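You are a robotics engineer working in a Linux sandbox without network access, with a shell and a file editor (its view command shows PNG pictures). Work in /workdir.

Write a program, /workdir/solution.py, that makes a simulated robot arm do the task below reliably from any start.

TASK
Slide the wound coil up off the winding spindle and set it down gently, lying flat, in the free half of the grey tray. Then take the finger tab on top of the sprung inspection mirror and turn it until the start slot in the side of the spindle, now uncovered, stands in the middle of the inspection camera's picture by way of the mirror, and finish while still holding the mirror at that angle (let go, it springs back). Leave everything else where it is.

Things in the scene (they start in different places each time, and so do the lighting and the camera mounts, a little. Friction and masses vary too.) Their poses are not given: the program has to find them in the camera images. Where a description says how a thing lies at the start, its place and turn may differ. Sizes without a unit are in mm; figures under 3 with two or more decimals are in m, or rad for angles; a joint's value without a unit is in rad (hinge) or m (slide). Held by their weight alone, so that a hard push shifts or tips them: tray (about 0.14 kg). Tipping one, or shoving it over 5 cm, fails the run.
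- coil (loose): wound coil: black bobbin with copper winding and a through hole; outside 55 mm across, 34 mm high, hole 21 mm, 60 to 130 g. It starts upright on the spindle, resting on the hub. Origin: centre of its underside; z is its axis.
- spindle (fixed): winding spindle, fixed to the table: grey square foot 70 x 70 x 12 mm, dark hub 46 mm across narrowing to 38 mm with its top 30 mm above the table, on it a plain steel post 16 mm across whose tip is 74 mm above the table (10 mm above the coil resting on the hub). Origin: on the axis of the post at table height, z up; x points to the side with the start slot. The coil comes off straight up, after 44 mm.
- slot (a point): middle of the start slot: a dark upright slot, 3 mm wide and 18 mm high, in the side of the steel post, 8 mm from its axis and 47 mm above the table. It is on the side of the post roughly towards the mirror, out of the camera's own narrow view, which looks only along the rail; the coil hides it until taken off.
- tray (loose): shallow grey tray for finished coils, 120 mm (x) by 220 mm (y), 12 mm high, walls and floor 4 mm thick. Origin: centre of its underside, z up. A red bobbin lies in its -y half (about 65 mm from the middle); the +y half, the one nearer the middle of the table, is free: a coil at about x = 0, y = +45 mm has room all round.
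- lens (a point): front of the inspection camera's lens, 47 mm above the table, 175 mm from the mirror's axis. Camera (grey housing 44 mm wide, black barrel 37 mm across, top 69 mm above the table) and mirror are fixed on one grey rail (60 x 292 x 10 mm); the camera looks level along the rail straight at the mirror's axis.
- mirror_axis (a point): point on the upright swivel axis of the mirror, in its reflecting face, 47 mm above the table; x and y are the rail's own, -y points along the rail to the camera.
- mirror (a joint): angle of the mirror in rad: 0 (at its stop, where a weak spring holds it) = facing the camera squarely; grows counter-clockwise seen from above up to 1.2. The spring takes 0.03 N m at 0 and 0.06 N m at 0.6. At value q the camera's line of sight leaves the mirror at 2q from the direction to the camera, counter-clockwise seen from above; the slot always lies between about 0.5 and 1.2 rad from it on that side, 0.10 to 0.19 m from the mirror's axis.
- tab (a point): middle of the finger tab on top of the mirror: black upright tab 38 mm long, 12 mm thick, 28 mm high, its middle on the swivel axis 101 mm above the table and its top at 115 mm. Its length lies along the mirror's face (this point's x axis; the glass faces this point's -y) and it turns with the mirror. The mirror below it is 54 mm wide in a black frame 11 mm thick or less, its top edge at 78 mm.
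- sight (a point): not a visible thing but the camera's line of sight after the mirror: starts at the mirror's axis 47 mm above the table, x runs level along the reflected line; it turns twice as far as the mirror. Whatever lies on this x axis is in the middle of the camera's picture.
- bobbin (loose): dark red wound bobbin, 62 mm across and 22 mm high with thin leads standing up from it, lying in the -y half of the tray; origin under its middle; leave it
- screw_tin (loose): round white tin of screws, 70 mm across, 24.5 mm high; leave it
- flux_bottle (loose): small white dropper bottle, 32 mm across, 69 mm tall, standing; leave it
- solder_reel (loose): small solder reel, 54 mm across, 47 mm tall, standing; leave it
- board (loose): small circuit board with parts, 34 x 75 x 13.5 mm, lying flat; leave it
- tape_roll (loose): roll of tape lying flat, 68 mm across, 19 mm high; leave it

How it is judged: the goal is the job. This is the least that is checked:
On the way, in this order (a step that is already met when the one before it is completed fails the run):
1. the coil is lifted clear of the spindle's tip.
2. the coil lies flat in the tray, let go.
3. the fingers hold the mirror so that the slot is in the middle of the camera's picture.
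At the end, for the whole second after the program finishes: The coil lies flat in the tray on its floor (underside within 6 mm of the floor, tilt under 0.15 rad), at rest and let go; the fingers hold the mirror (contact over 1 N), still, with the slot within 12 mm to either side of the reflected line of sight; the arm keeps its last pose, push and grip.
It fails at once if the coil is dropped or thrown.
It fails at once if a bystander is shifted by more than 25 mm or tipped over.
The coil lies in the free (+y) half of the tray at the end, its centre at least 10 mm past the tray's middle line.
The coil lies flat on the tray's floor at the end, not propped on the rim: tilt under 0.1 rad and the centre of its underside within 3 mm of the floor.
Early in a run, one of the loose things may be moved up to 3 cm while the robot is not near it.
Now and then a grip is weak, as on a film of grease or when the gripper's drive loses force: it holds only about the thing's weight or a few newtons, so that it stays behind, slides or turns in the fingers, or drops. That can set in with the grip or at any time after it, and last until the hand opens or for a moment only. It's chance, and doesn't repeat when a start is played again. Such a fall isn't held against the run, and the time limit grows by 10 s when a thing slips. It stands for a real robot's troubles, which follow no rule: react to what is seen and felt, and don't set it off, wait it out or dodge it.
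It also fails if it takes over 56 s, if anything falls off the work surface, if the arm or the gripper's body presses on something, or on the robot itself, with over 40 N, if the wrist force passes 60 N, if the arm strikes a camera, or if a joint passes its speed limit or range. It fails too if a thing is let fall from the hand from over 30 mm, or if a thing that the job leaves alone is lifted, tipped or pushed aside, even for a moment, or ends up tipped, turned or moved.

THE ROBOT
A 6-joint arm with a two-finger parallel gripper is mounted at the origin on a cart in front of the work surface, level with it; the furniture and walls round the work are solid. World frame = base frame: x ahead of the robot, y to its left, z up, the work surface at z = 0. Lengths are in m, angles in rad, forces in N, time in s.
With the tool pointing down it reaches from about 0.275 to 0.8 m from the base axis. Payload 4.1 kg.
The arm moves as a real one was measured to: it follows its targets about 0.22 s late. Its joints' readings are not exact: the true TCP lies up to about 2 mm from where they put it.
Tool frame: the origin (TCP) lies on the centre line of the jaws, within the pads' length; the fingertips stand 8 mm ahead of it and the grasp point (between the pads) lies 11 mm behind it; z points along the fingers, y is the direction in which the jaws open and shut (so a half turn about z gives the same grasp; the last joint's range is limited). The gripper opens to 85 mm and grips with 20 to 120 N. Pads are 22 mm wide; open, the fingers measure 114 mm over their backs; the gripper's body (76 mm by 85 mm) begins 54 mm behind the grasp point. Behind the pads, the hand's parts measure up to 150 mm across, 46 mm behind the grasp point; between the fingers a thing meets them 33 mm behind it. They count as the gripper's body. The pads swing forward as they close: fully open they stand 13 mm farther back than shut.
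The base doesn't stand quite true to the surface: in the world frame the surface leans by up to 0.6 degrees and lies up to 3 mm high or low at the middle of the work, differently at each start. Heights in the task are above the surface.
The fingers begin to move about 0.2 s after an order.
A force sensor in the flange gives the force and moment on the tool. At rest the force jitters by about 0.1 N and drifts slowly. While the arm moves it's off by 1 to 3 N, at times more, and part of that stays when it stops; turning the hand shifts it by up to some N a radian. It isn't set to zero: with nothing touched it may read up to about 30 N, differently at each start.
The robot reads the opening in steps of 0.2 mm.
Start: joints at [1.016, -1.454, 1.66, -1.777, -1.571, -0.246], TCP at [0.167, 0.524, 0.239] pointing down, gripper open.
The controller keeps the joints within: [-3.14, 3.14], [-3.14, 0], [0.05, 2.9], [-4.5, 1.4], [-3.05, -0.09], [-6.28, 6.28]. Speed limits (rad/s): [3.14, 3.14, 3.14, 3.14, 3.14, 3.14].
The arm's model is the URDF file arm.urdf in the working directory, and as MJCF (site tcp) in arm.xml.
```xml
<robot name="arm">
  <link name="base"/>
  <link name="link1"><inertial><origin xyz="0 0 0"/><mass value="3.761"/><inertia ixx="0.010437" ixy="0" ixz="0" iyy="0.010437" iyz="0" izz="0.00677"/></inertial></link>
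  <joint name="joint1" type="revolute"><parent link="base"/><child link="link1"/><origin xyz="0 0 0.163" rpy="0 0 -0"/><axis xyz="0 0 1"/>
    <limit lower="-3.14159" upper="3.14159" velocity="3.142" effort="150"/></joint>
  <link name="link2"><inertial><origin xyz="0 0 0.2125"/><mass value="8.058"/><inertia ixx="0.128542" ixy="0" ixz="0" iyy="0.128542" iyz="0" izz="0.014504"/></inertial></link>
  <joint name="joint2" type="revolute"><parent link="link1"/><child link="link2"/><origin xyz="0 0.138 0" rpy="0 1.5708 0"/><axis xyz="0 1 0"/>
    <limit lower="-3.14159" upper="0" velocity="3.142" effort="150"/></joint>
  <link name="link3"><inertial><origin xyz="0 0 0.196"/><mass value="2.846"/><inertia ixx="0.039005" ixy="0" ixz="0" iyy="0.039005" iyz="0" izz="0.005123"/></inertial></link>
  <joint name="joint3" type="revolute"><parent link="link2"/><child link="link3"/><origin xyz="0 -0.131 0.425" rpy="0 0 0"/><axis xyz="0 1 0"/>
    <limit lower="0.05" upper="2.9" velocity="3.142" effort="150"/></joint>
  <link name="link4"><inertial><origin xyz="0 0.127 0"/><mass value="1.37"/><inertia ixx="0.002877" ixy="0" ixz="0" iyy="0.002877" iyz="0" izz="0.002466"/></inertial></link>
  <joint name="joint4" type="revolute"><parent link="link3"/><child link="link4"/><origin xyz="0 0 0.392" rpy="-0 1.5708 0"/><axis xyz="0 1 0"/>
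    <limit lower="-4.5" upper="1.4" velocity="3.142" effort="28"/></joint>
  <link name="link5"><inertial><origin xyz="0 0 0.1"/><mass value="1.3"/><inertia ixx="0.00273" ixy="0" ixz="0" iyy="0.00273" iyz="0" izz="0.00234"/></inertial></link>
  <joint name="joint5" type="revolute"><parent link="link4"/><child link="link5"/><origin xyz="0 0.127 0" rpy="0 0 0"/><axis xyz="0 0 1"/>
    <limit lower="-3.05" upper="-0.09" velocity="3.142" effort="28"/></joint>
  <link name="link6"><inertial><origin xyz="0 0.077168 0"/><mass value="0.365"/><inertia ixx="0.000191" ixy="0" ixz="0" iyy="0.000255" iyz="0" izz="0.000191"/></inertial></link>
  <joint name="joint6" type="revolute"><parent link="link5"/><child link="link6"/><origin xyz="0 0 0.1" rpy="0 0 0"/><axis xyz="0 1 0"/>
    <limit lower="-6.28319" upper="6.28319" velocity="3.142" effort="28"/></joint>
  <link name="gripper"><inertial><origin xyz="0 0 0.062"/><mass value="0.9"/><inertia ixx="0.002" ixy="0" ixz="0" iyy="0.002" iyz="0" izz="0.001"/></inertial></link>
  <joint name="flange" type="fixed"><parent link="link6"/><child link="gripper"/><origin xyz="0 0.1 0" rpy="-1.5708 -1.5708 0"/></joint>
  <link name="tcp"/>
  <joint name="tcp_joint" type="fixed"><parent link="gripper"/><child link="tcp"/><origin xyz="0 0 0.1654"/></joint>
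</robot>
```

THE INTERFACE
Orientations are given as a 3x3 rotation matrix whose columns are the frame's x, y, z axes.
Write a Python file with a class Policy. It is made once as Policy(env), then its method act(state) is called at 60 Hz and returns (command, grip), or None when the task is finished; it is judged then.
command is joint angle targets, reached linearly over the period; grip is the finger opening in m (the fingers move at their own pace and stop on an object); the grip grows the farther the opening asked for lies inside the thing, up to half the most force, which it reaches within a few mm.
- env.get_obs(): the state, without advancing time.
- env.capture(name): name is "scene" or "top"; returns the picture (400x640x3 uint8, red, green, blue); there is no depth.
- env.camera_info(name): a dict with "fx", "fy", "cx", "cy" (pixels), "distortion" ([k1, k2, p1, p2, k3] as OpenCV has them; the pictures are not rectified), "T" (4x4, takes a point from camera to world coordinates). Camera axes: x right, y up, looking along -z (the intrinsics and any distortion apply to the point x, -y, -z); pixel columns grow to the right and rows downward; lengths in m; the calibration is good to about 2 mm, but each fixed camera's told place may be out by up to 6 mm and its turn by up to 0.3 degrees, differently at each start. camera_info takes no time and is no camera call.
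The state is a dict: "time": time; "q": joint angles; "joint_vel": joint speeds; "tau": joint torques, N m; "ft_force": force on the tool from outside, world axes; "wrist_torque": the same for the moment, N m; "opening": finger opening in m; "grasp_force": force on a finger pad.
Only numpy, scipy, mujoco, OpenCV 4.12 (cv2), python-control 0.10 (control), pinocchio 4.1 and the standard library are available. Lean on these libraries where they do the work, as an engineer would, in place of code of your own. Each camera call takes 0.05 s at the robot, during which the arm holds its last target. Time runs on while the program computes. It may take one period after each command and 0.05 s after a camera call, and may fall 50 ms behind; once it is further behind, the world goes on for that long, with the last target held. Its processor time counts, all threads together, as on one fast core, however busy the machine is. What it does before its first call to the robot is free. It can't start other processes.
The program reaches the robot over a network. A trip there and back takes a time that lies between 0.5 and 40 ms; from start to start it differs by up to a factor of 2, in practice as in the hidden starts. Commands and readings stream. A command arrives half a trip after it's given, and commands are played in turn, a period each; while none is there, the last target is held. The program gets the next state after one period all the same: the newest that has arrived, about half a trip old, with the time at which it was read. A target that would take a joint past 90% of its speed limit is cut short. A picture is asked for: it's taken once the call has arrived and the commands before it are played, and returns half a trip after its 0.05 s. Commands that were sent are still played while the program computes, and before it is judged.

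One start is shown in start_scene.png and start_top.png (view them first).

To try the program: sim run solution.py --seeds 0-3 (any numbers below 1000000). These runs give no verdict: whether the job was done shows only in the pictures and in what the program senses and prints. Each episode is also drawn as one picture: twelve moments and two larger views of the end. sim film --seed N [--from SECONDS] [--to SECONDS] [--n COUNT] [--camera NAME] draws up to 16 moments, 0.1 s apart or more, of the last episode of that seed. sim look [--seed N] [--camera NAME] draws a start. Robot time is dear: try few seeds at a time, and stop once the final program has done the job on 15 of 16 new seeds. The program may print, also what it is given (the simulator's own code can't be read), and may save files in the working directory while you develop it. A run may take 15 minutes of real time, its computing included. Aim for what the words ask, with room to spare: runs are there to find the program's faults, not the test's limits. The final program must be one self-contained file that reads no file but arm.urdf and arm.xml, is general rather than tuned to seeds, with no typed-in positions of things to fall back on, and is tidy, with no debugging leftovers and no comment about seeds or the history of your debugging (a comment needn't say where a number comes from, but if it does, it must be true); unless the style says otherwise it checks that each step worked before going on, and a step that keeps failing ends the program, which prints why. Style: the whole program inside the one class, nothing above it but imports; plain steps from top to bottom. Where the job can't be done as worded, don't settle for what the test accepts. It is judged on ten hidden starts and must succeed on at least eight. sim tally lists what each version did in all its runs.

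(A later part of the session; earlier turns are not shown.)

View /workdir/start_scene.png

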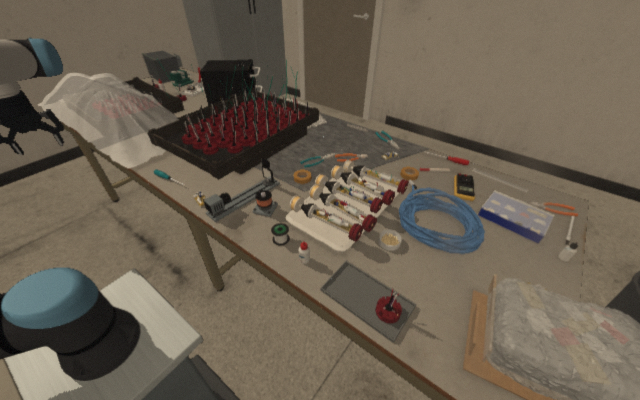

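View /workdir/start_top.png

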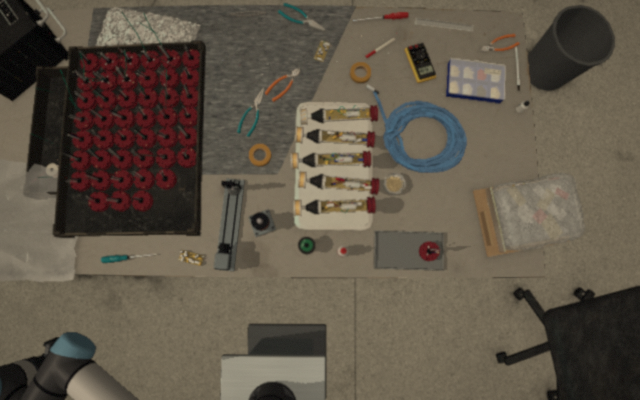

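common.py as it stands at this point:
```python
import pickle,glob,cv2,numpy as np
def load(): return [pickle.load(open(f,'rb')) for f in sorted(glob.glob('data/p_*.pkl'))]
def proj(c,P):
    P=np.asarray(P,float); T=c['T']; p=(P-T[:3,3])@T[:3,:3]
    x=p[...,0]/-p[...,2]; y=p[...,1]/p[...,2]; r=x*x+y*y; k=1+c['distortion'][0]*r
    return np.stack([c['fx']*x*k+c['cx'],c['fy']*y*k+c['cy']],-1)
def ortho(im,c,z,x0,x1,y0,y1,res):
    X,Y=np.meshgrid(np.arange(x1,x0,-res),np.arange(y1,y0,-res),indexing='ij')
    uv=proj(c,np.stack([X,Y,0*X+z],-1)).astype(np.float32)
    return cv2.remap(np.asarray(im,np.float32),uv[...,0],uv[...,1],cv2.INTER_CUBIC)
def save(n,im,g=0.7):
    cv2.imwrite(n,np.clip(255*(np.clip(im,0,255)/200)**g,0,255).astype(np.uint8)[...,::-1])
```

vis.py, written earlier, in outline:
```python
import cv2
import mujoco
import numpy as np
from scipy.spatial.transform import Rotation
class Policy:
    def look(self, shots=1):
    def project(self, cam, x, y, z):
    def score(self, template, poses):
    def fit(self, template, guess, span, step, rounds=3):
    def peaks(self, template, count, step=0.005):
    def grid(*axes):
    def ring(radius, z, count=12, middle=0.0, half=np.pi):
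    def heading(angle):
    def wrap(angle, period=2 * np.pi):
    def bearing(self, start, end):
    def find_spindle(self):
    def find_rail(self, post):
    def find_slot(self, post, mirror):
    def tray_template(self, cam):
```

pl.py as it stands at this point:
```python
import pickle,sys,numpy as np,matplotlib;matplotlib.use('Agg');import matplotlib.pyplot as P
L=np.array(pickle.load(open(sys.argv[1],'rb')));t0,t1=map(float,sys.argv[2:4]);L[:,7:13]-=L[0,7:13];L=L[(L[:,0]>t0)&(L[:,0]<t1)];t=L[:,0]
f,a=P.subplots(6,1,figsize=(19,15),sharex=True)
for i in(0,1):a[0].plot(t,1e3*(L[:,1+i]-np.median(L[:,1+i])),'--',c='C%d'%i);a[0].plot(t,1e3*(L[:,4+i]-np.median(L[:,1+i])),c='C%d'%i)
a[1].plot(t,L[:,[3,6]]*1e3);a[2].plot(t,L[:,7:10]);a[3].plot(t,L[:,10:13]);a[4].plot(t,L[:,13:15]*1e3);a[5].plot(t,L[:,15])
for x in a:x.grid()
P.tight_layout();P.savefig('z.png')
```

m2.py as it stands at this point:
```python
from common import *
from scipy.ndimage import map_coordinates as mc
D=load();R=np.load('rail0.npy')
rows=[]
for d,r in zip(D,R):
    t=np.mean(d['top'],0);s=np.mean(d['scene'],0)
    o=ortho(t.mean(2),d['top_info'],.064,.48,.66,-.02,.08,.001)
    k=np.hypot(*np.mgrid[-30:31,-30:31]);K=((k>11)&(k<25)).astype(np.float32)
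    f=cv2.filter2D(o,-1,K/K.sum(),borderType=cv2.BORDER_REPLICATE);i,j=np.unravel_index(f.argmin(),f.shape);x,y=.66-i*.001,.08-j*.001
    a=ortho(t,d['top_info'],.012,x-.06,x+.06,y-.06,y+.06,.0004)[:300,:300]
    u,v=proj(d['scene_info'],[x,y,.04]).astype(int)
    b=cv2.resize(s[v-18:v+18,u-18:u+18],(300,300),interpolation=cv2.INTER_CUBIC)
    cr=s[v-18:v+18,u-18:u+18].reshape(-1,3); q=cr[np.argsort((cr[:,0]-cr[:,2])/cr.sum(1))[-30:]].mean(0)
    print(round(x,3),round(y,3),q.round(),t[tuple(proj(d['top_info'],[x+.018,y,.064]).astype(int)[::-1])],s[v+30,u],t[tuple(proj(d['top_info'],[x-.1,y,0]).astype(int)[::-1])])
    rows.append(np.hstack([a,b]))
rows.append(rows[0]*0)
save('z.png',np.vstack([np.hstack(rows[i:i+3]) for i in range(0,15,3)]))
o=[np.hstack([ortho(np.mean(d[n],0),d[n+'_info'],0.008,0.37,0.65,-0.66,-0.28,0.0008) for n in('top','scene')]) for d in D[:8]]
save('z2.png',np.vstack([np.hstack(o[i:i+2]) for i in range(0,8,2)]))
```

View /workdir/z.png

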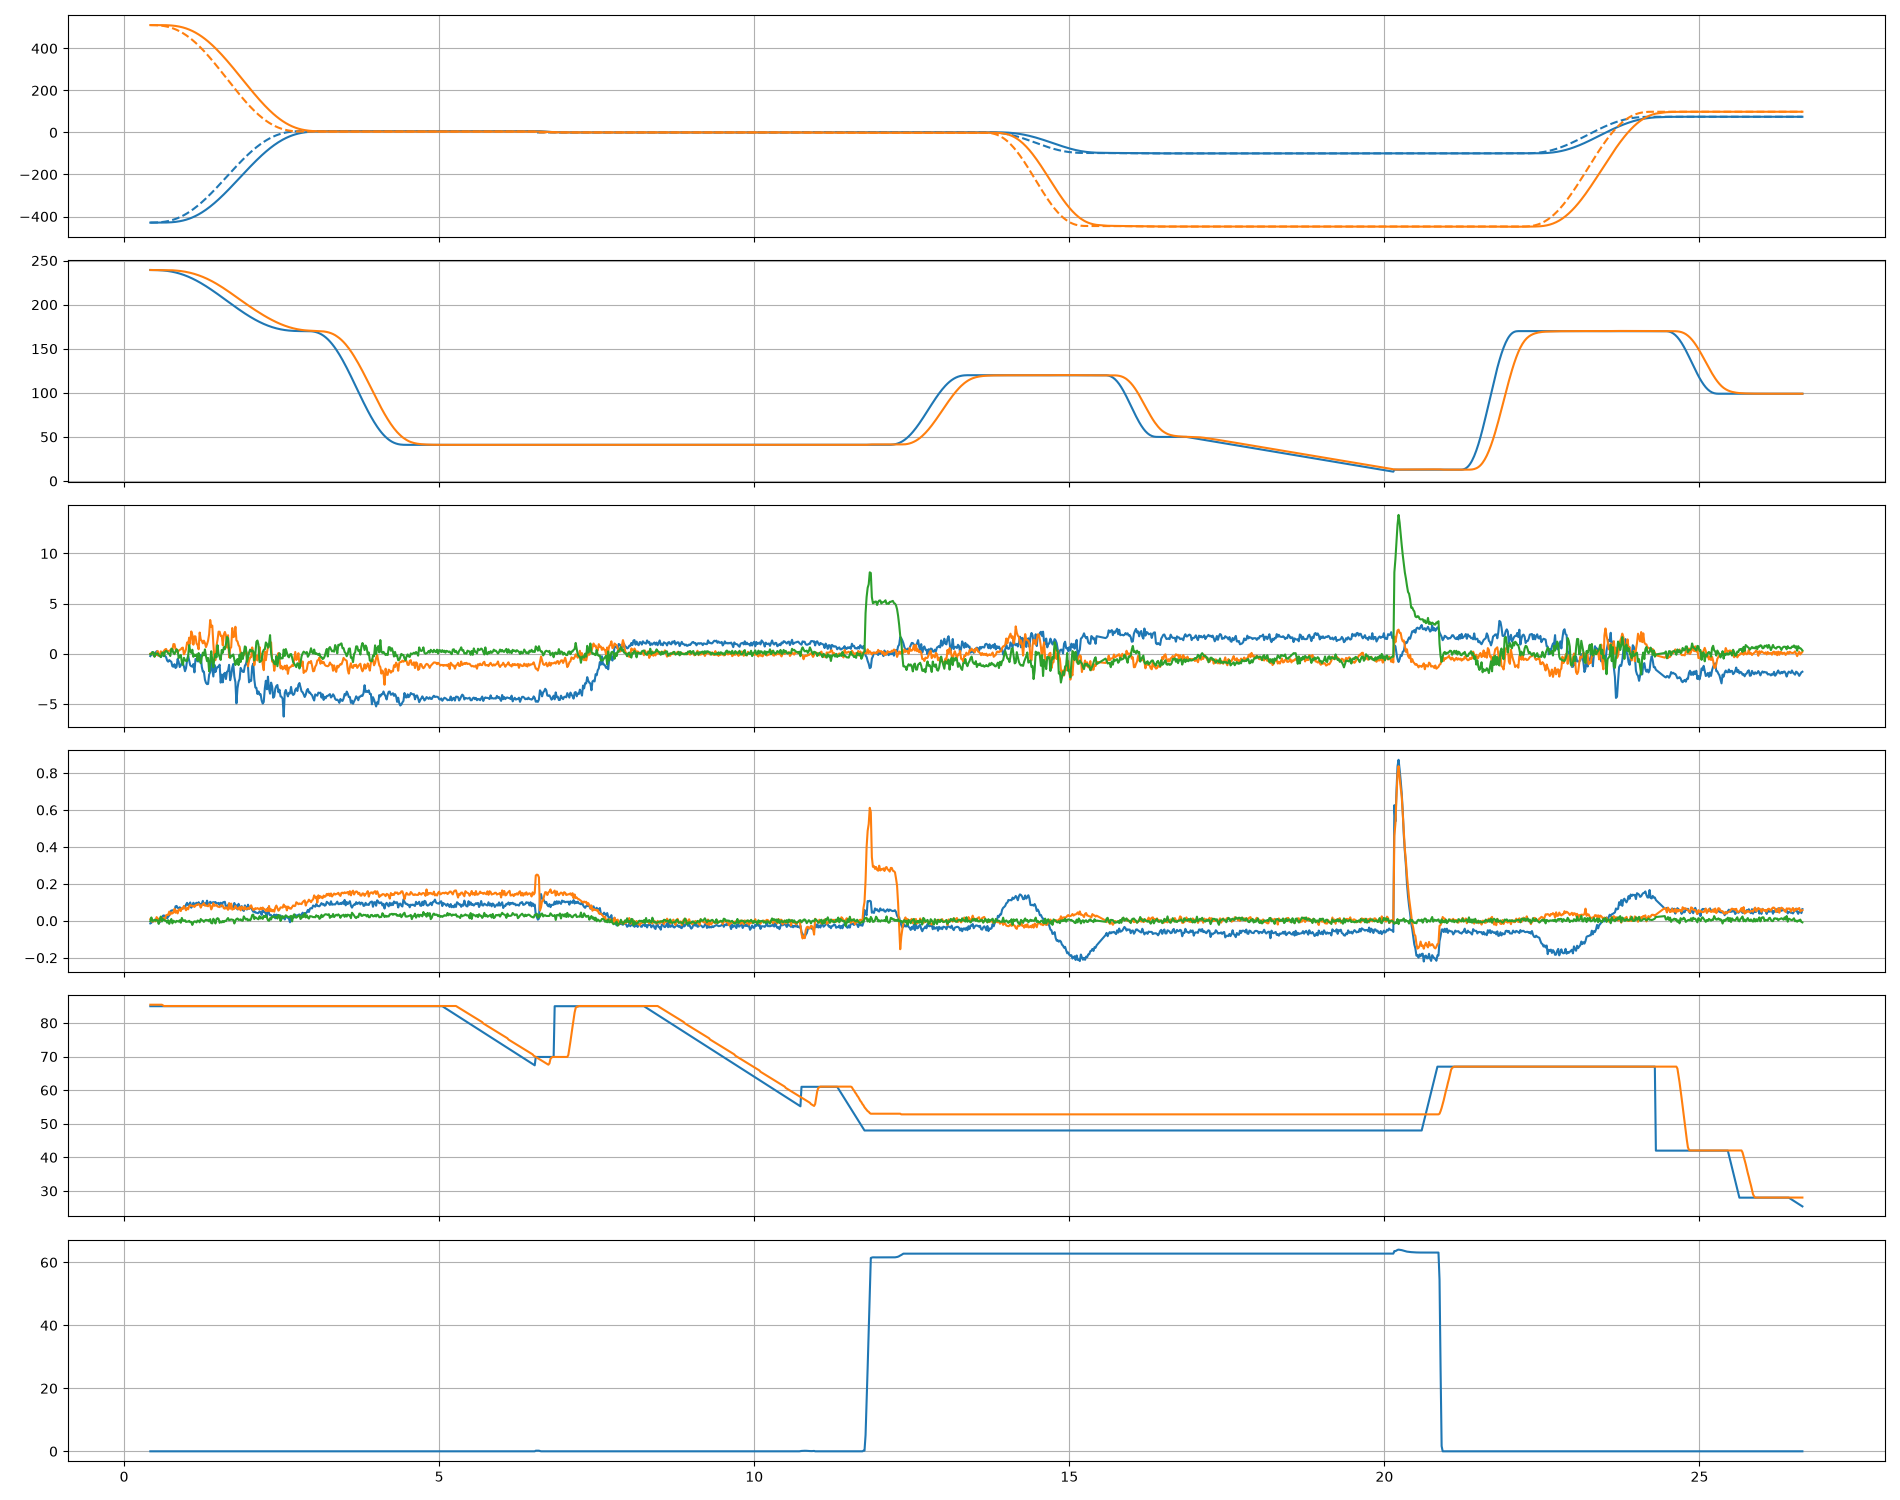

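```bash
cd /workdir; python3 - <<'E'
s=open('tail.txt').read()
s=s.replace("""        if r is None or (len(s.log)%120==0):
            pickle.dump(s.log,open('data/log_%s.pkl'%s.tag,'wb'))
""","""        if len(s.log)==1: s.f=open('data/log_%s.bin'%s.tag,'wb',buffering=0)
        s.f.write(s.log[-1].tobytes())
""")
open('tail.txt','w').write(s)
s=open('pl.py').read().replace("np.array(pickle.load(open(sys.argv[1],'rb')))","np.fromfile(sys.argv[1]).reshape(-1,16)");open('pl.py','w').write(s)
E
cat solution.py tail.txt > dev.py; sim run dev.py --seeds 0; python3 pl.py $(ls -t data/log_* | head -1) 25.8 99; sim film --seed 0 --from 25 --to 28 --n 6
```

View /workdir/z.png

View /workdir/pics/film_16_0.png

```text
seed 0: stopped at 27.88 s: the force at the wrist passed 60 N (27.88 s, 0.27 s of it while the program computed)
  peaks (forces smoothed over 0.04 s; joint_speed as a share of its limit): {'wrist_N': 60.14, 'joint_speed': 0.58}
  printed:
    tray [ 0.503 -0.48   0.093] [ 0.501 -0.483  0.093]
    coil (array([ 0.49433333, -0.43766667,  0.019     ]), array([0, 0, 1])) [0.86, -0.38, -0.35, -0.34, -0.37, -0.43, -0.46, -0.45, -0.47, -0.49, -0.5, -0.47, -0.43, -0.77, -0.54, -0.49, -0.43, -0.44, -0.46, -0.5, -0.58, -0.64, -0.7, -0.75, -0.74, -0.64]
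     24.4 s  coil seen at (-5, 43) mm in the tray's frame
     24.4 s  the coil lies flat in the free half of the tray
seed 0 drawn, picture: /workdir/pics/film_17_0.png
1 run
picture: /workdir/pics/part_0_0.png
```

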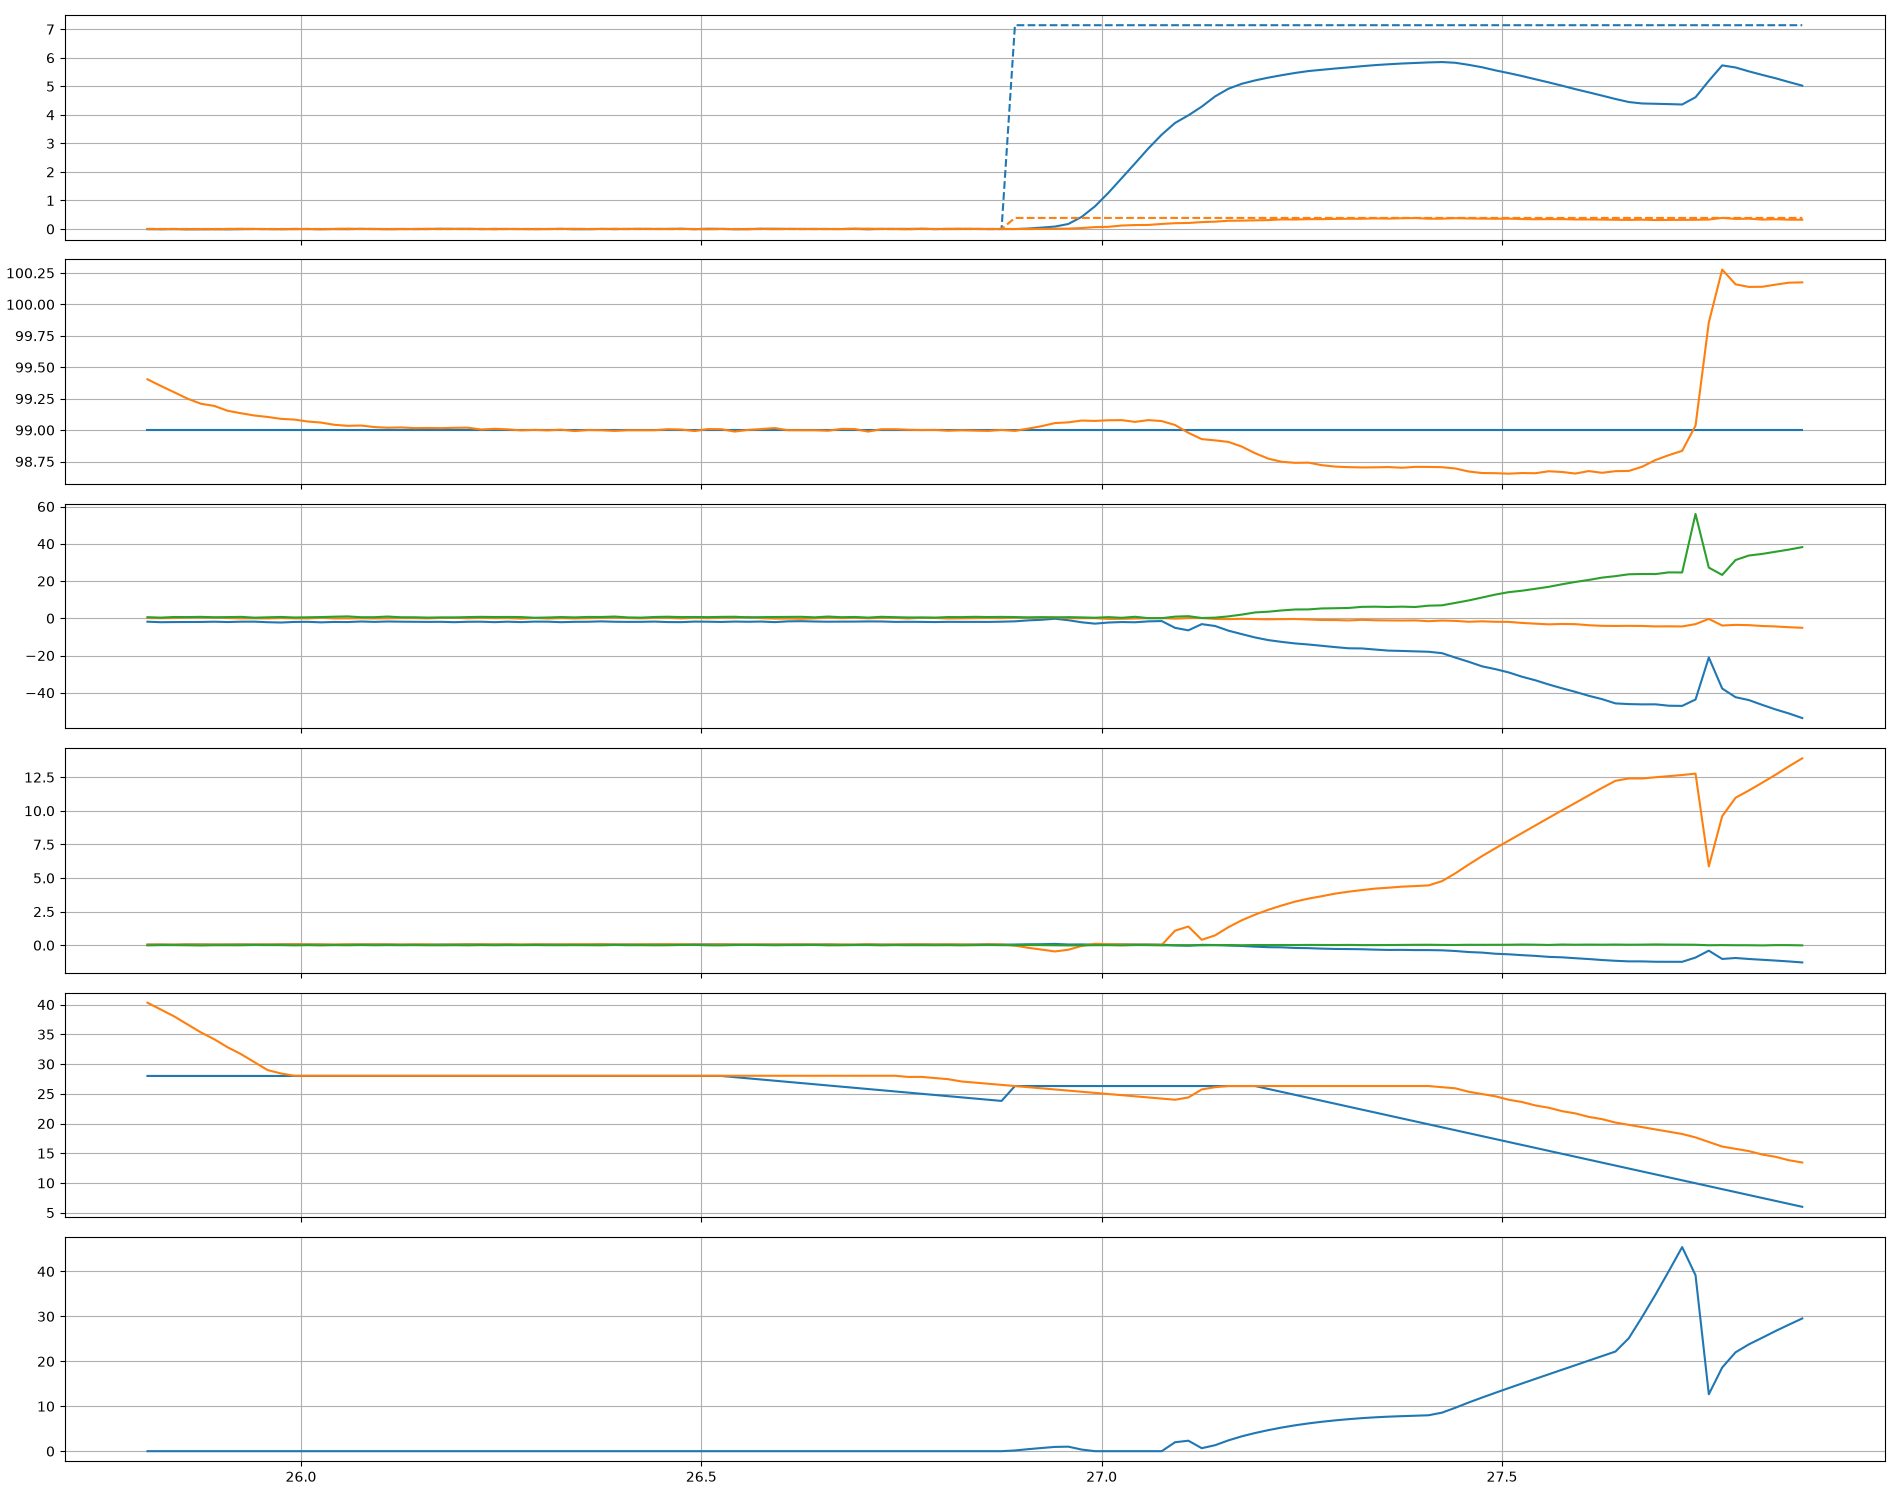

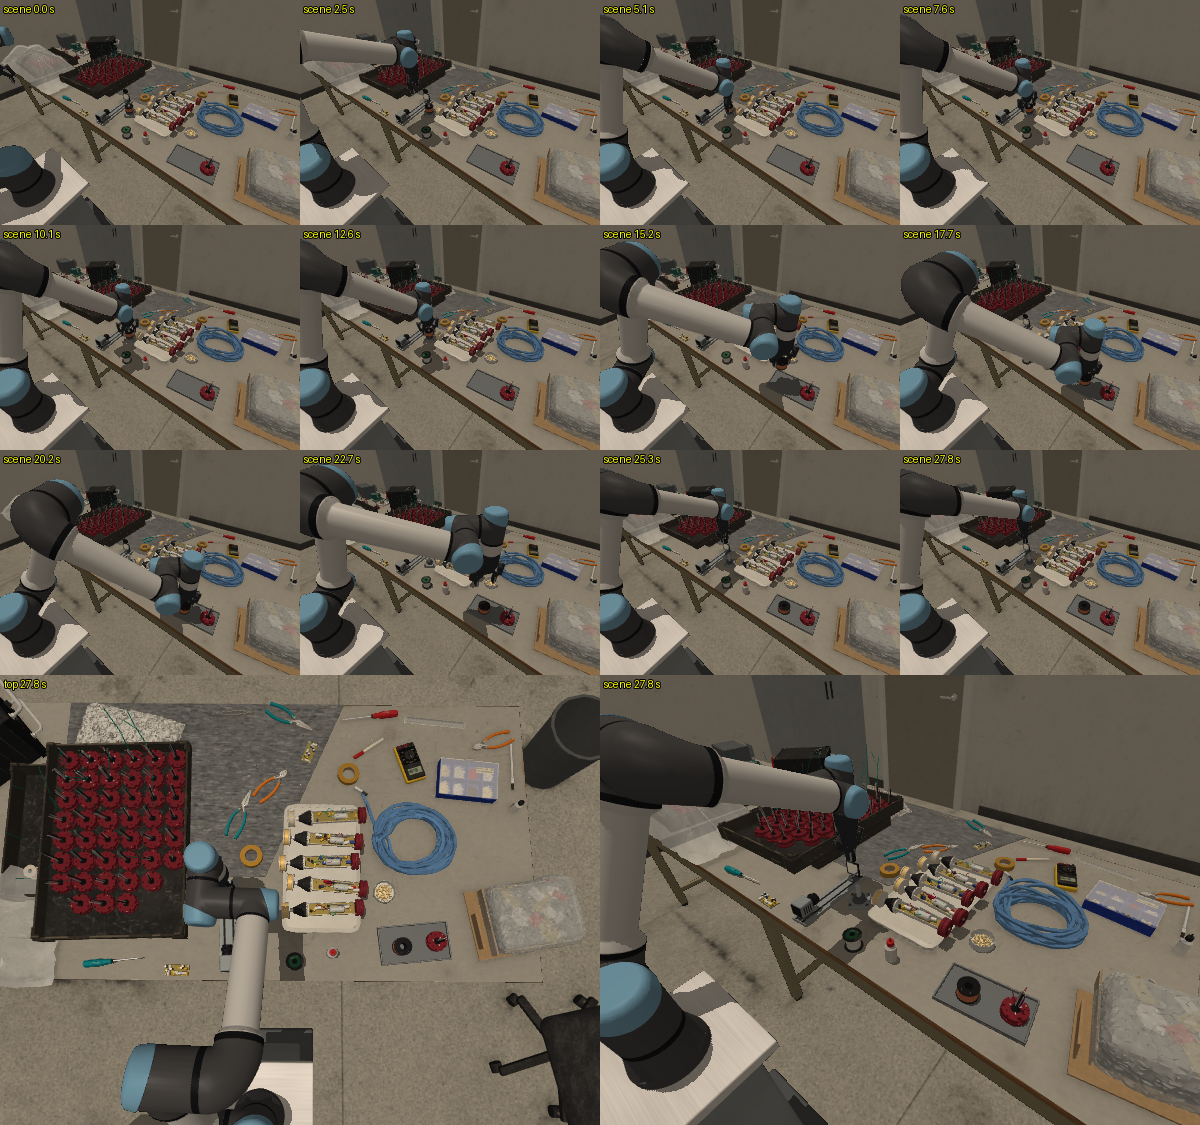

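```bash
cd /workdir; cat > m3.py <<'E'
from common import *
import vis
D=load()
class Env:
    def __init__(s,d): s.d=d;s.i=0
    def capture(s,n): s.i+=1;return s.d[n][s.i%4]
acc=0;ims=[]
for d in D:
    p=vis.Policy();p.env=Env(d);p.cameras={n:d[n+'_info'] for n in('top','scene')};p.look(4)
    f=p.find_spindle();r=p.find_rail(f['top']);r[:2]+=f['scene']-f['top']
    V,Z=np.meshgrid(np.arange(.06,-.06,-.0002),np.arange(.14,0,-.0002))
    P=np.stack([r[0]-np.sin(r[2])*V,r[1]+np.cos(r[2])*V,Z],-1);uv=proj(d['scene_info'],P).astype(np.float32)
    ims.append(cv2.remap(np.mean(d['scene'],0).astype(np.float32),uv[...,0],uv[...,1],cv2.INTER_CUBIC))
o=[np.mean(ims,0),ims[1].copy(),ims[5].copy()]
for a in o:
  for k in range(0,700,50): a[k,:20]=(255,0,0); cv2.putText(a,str(140-k//5),(22,k+4),0,.4,(255,255,0))
save('z.png',np.hstack(o),.55)
E
python3 m3.py
```

View /workdir/z.png

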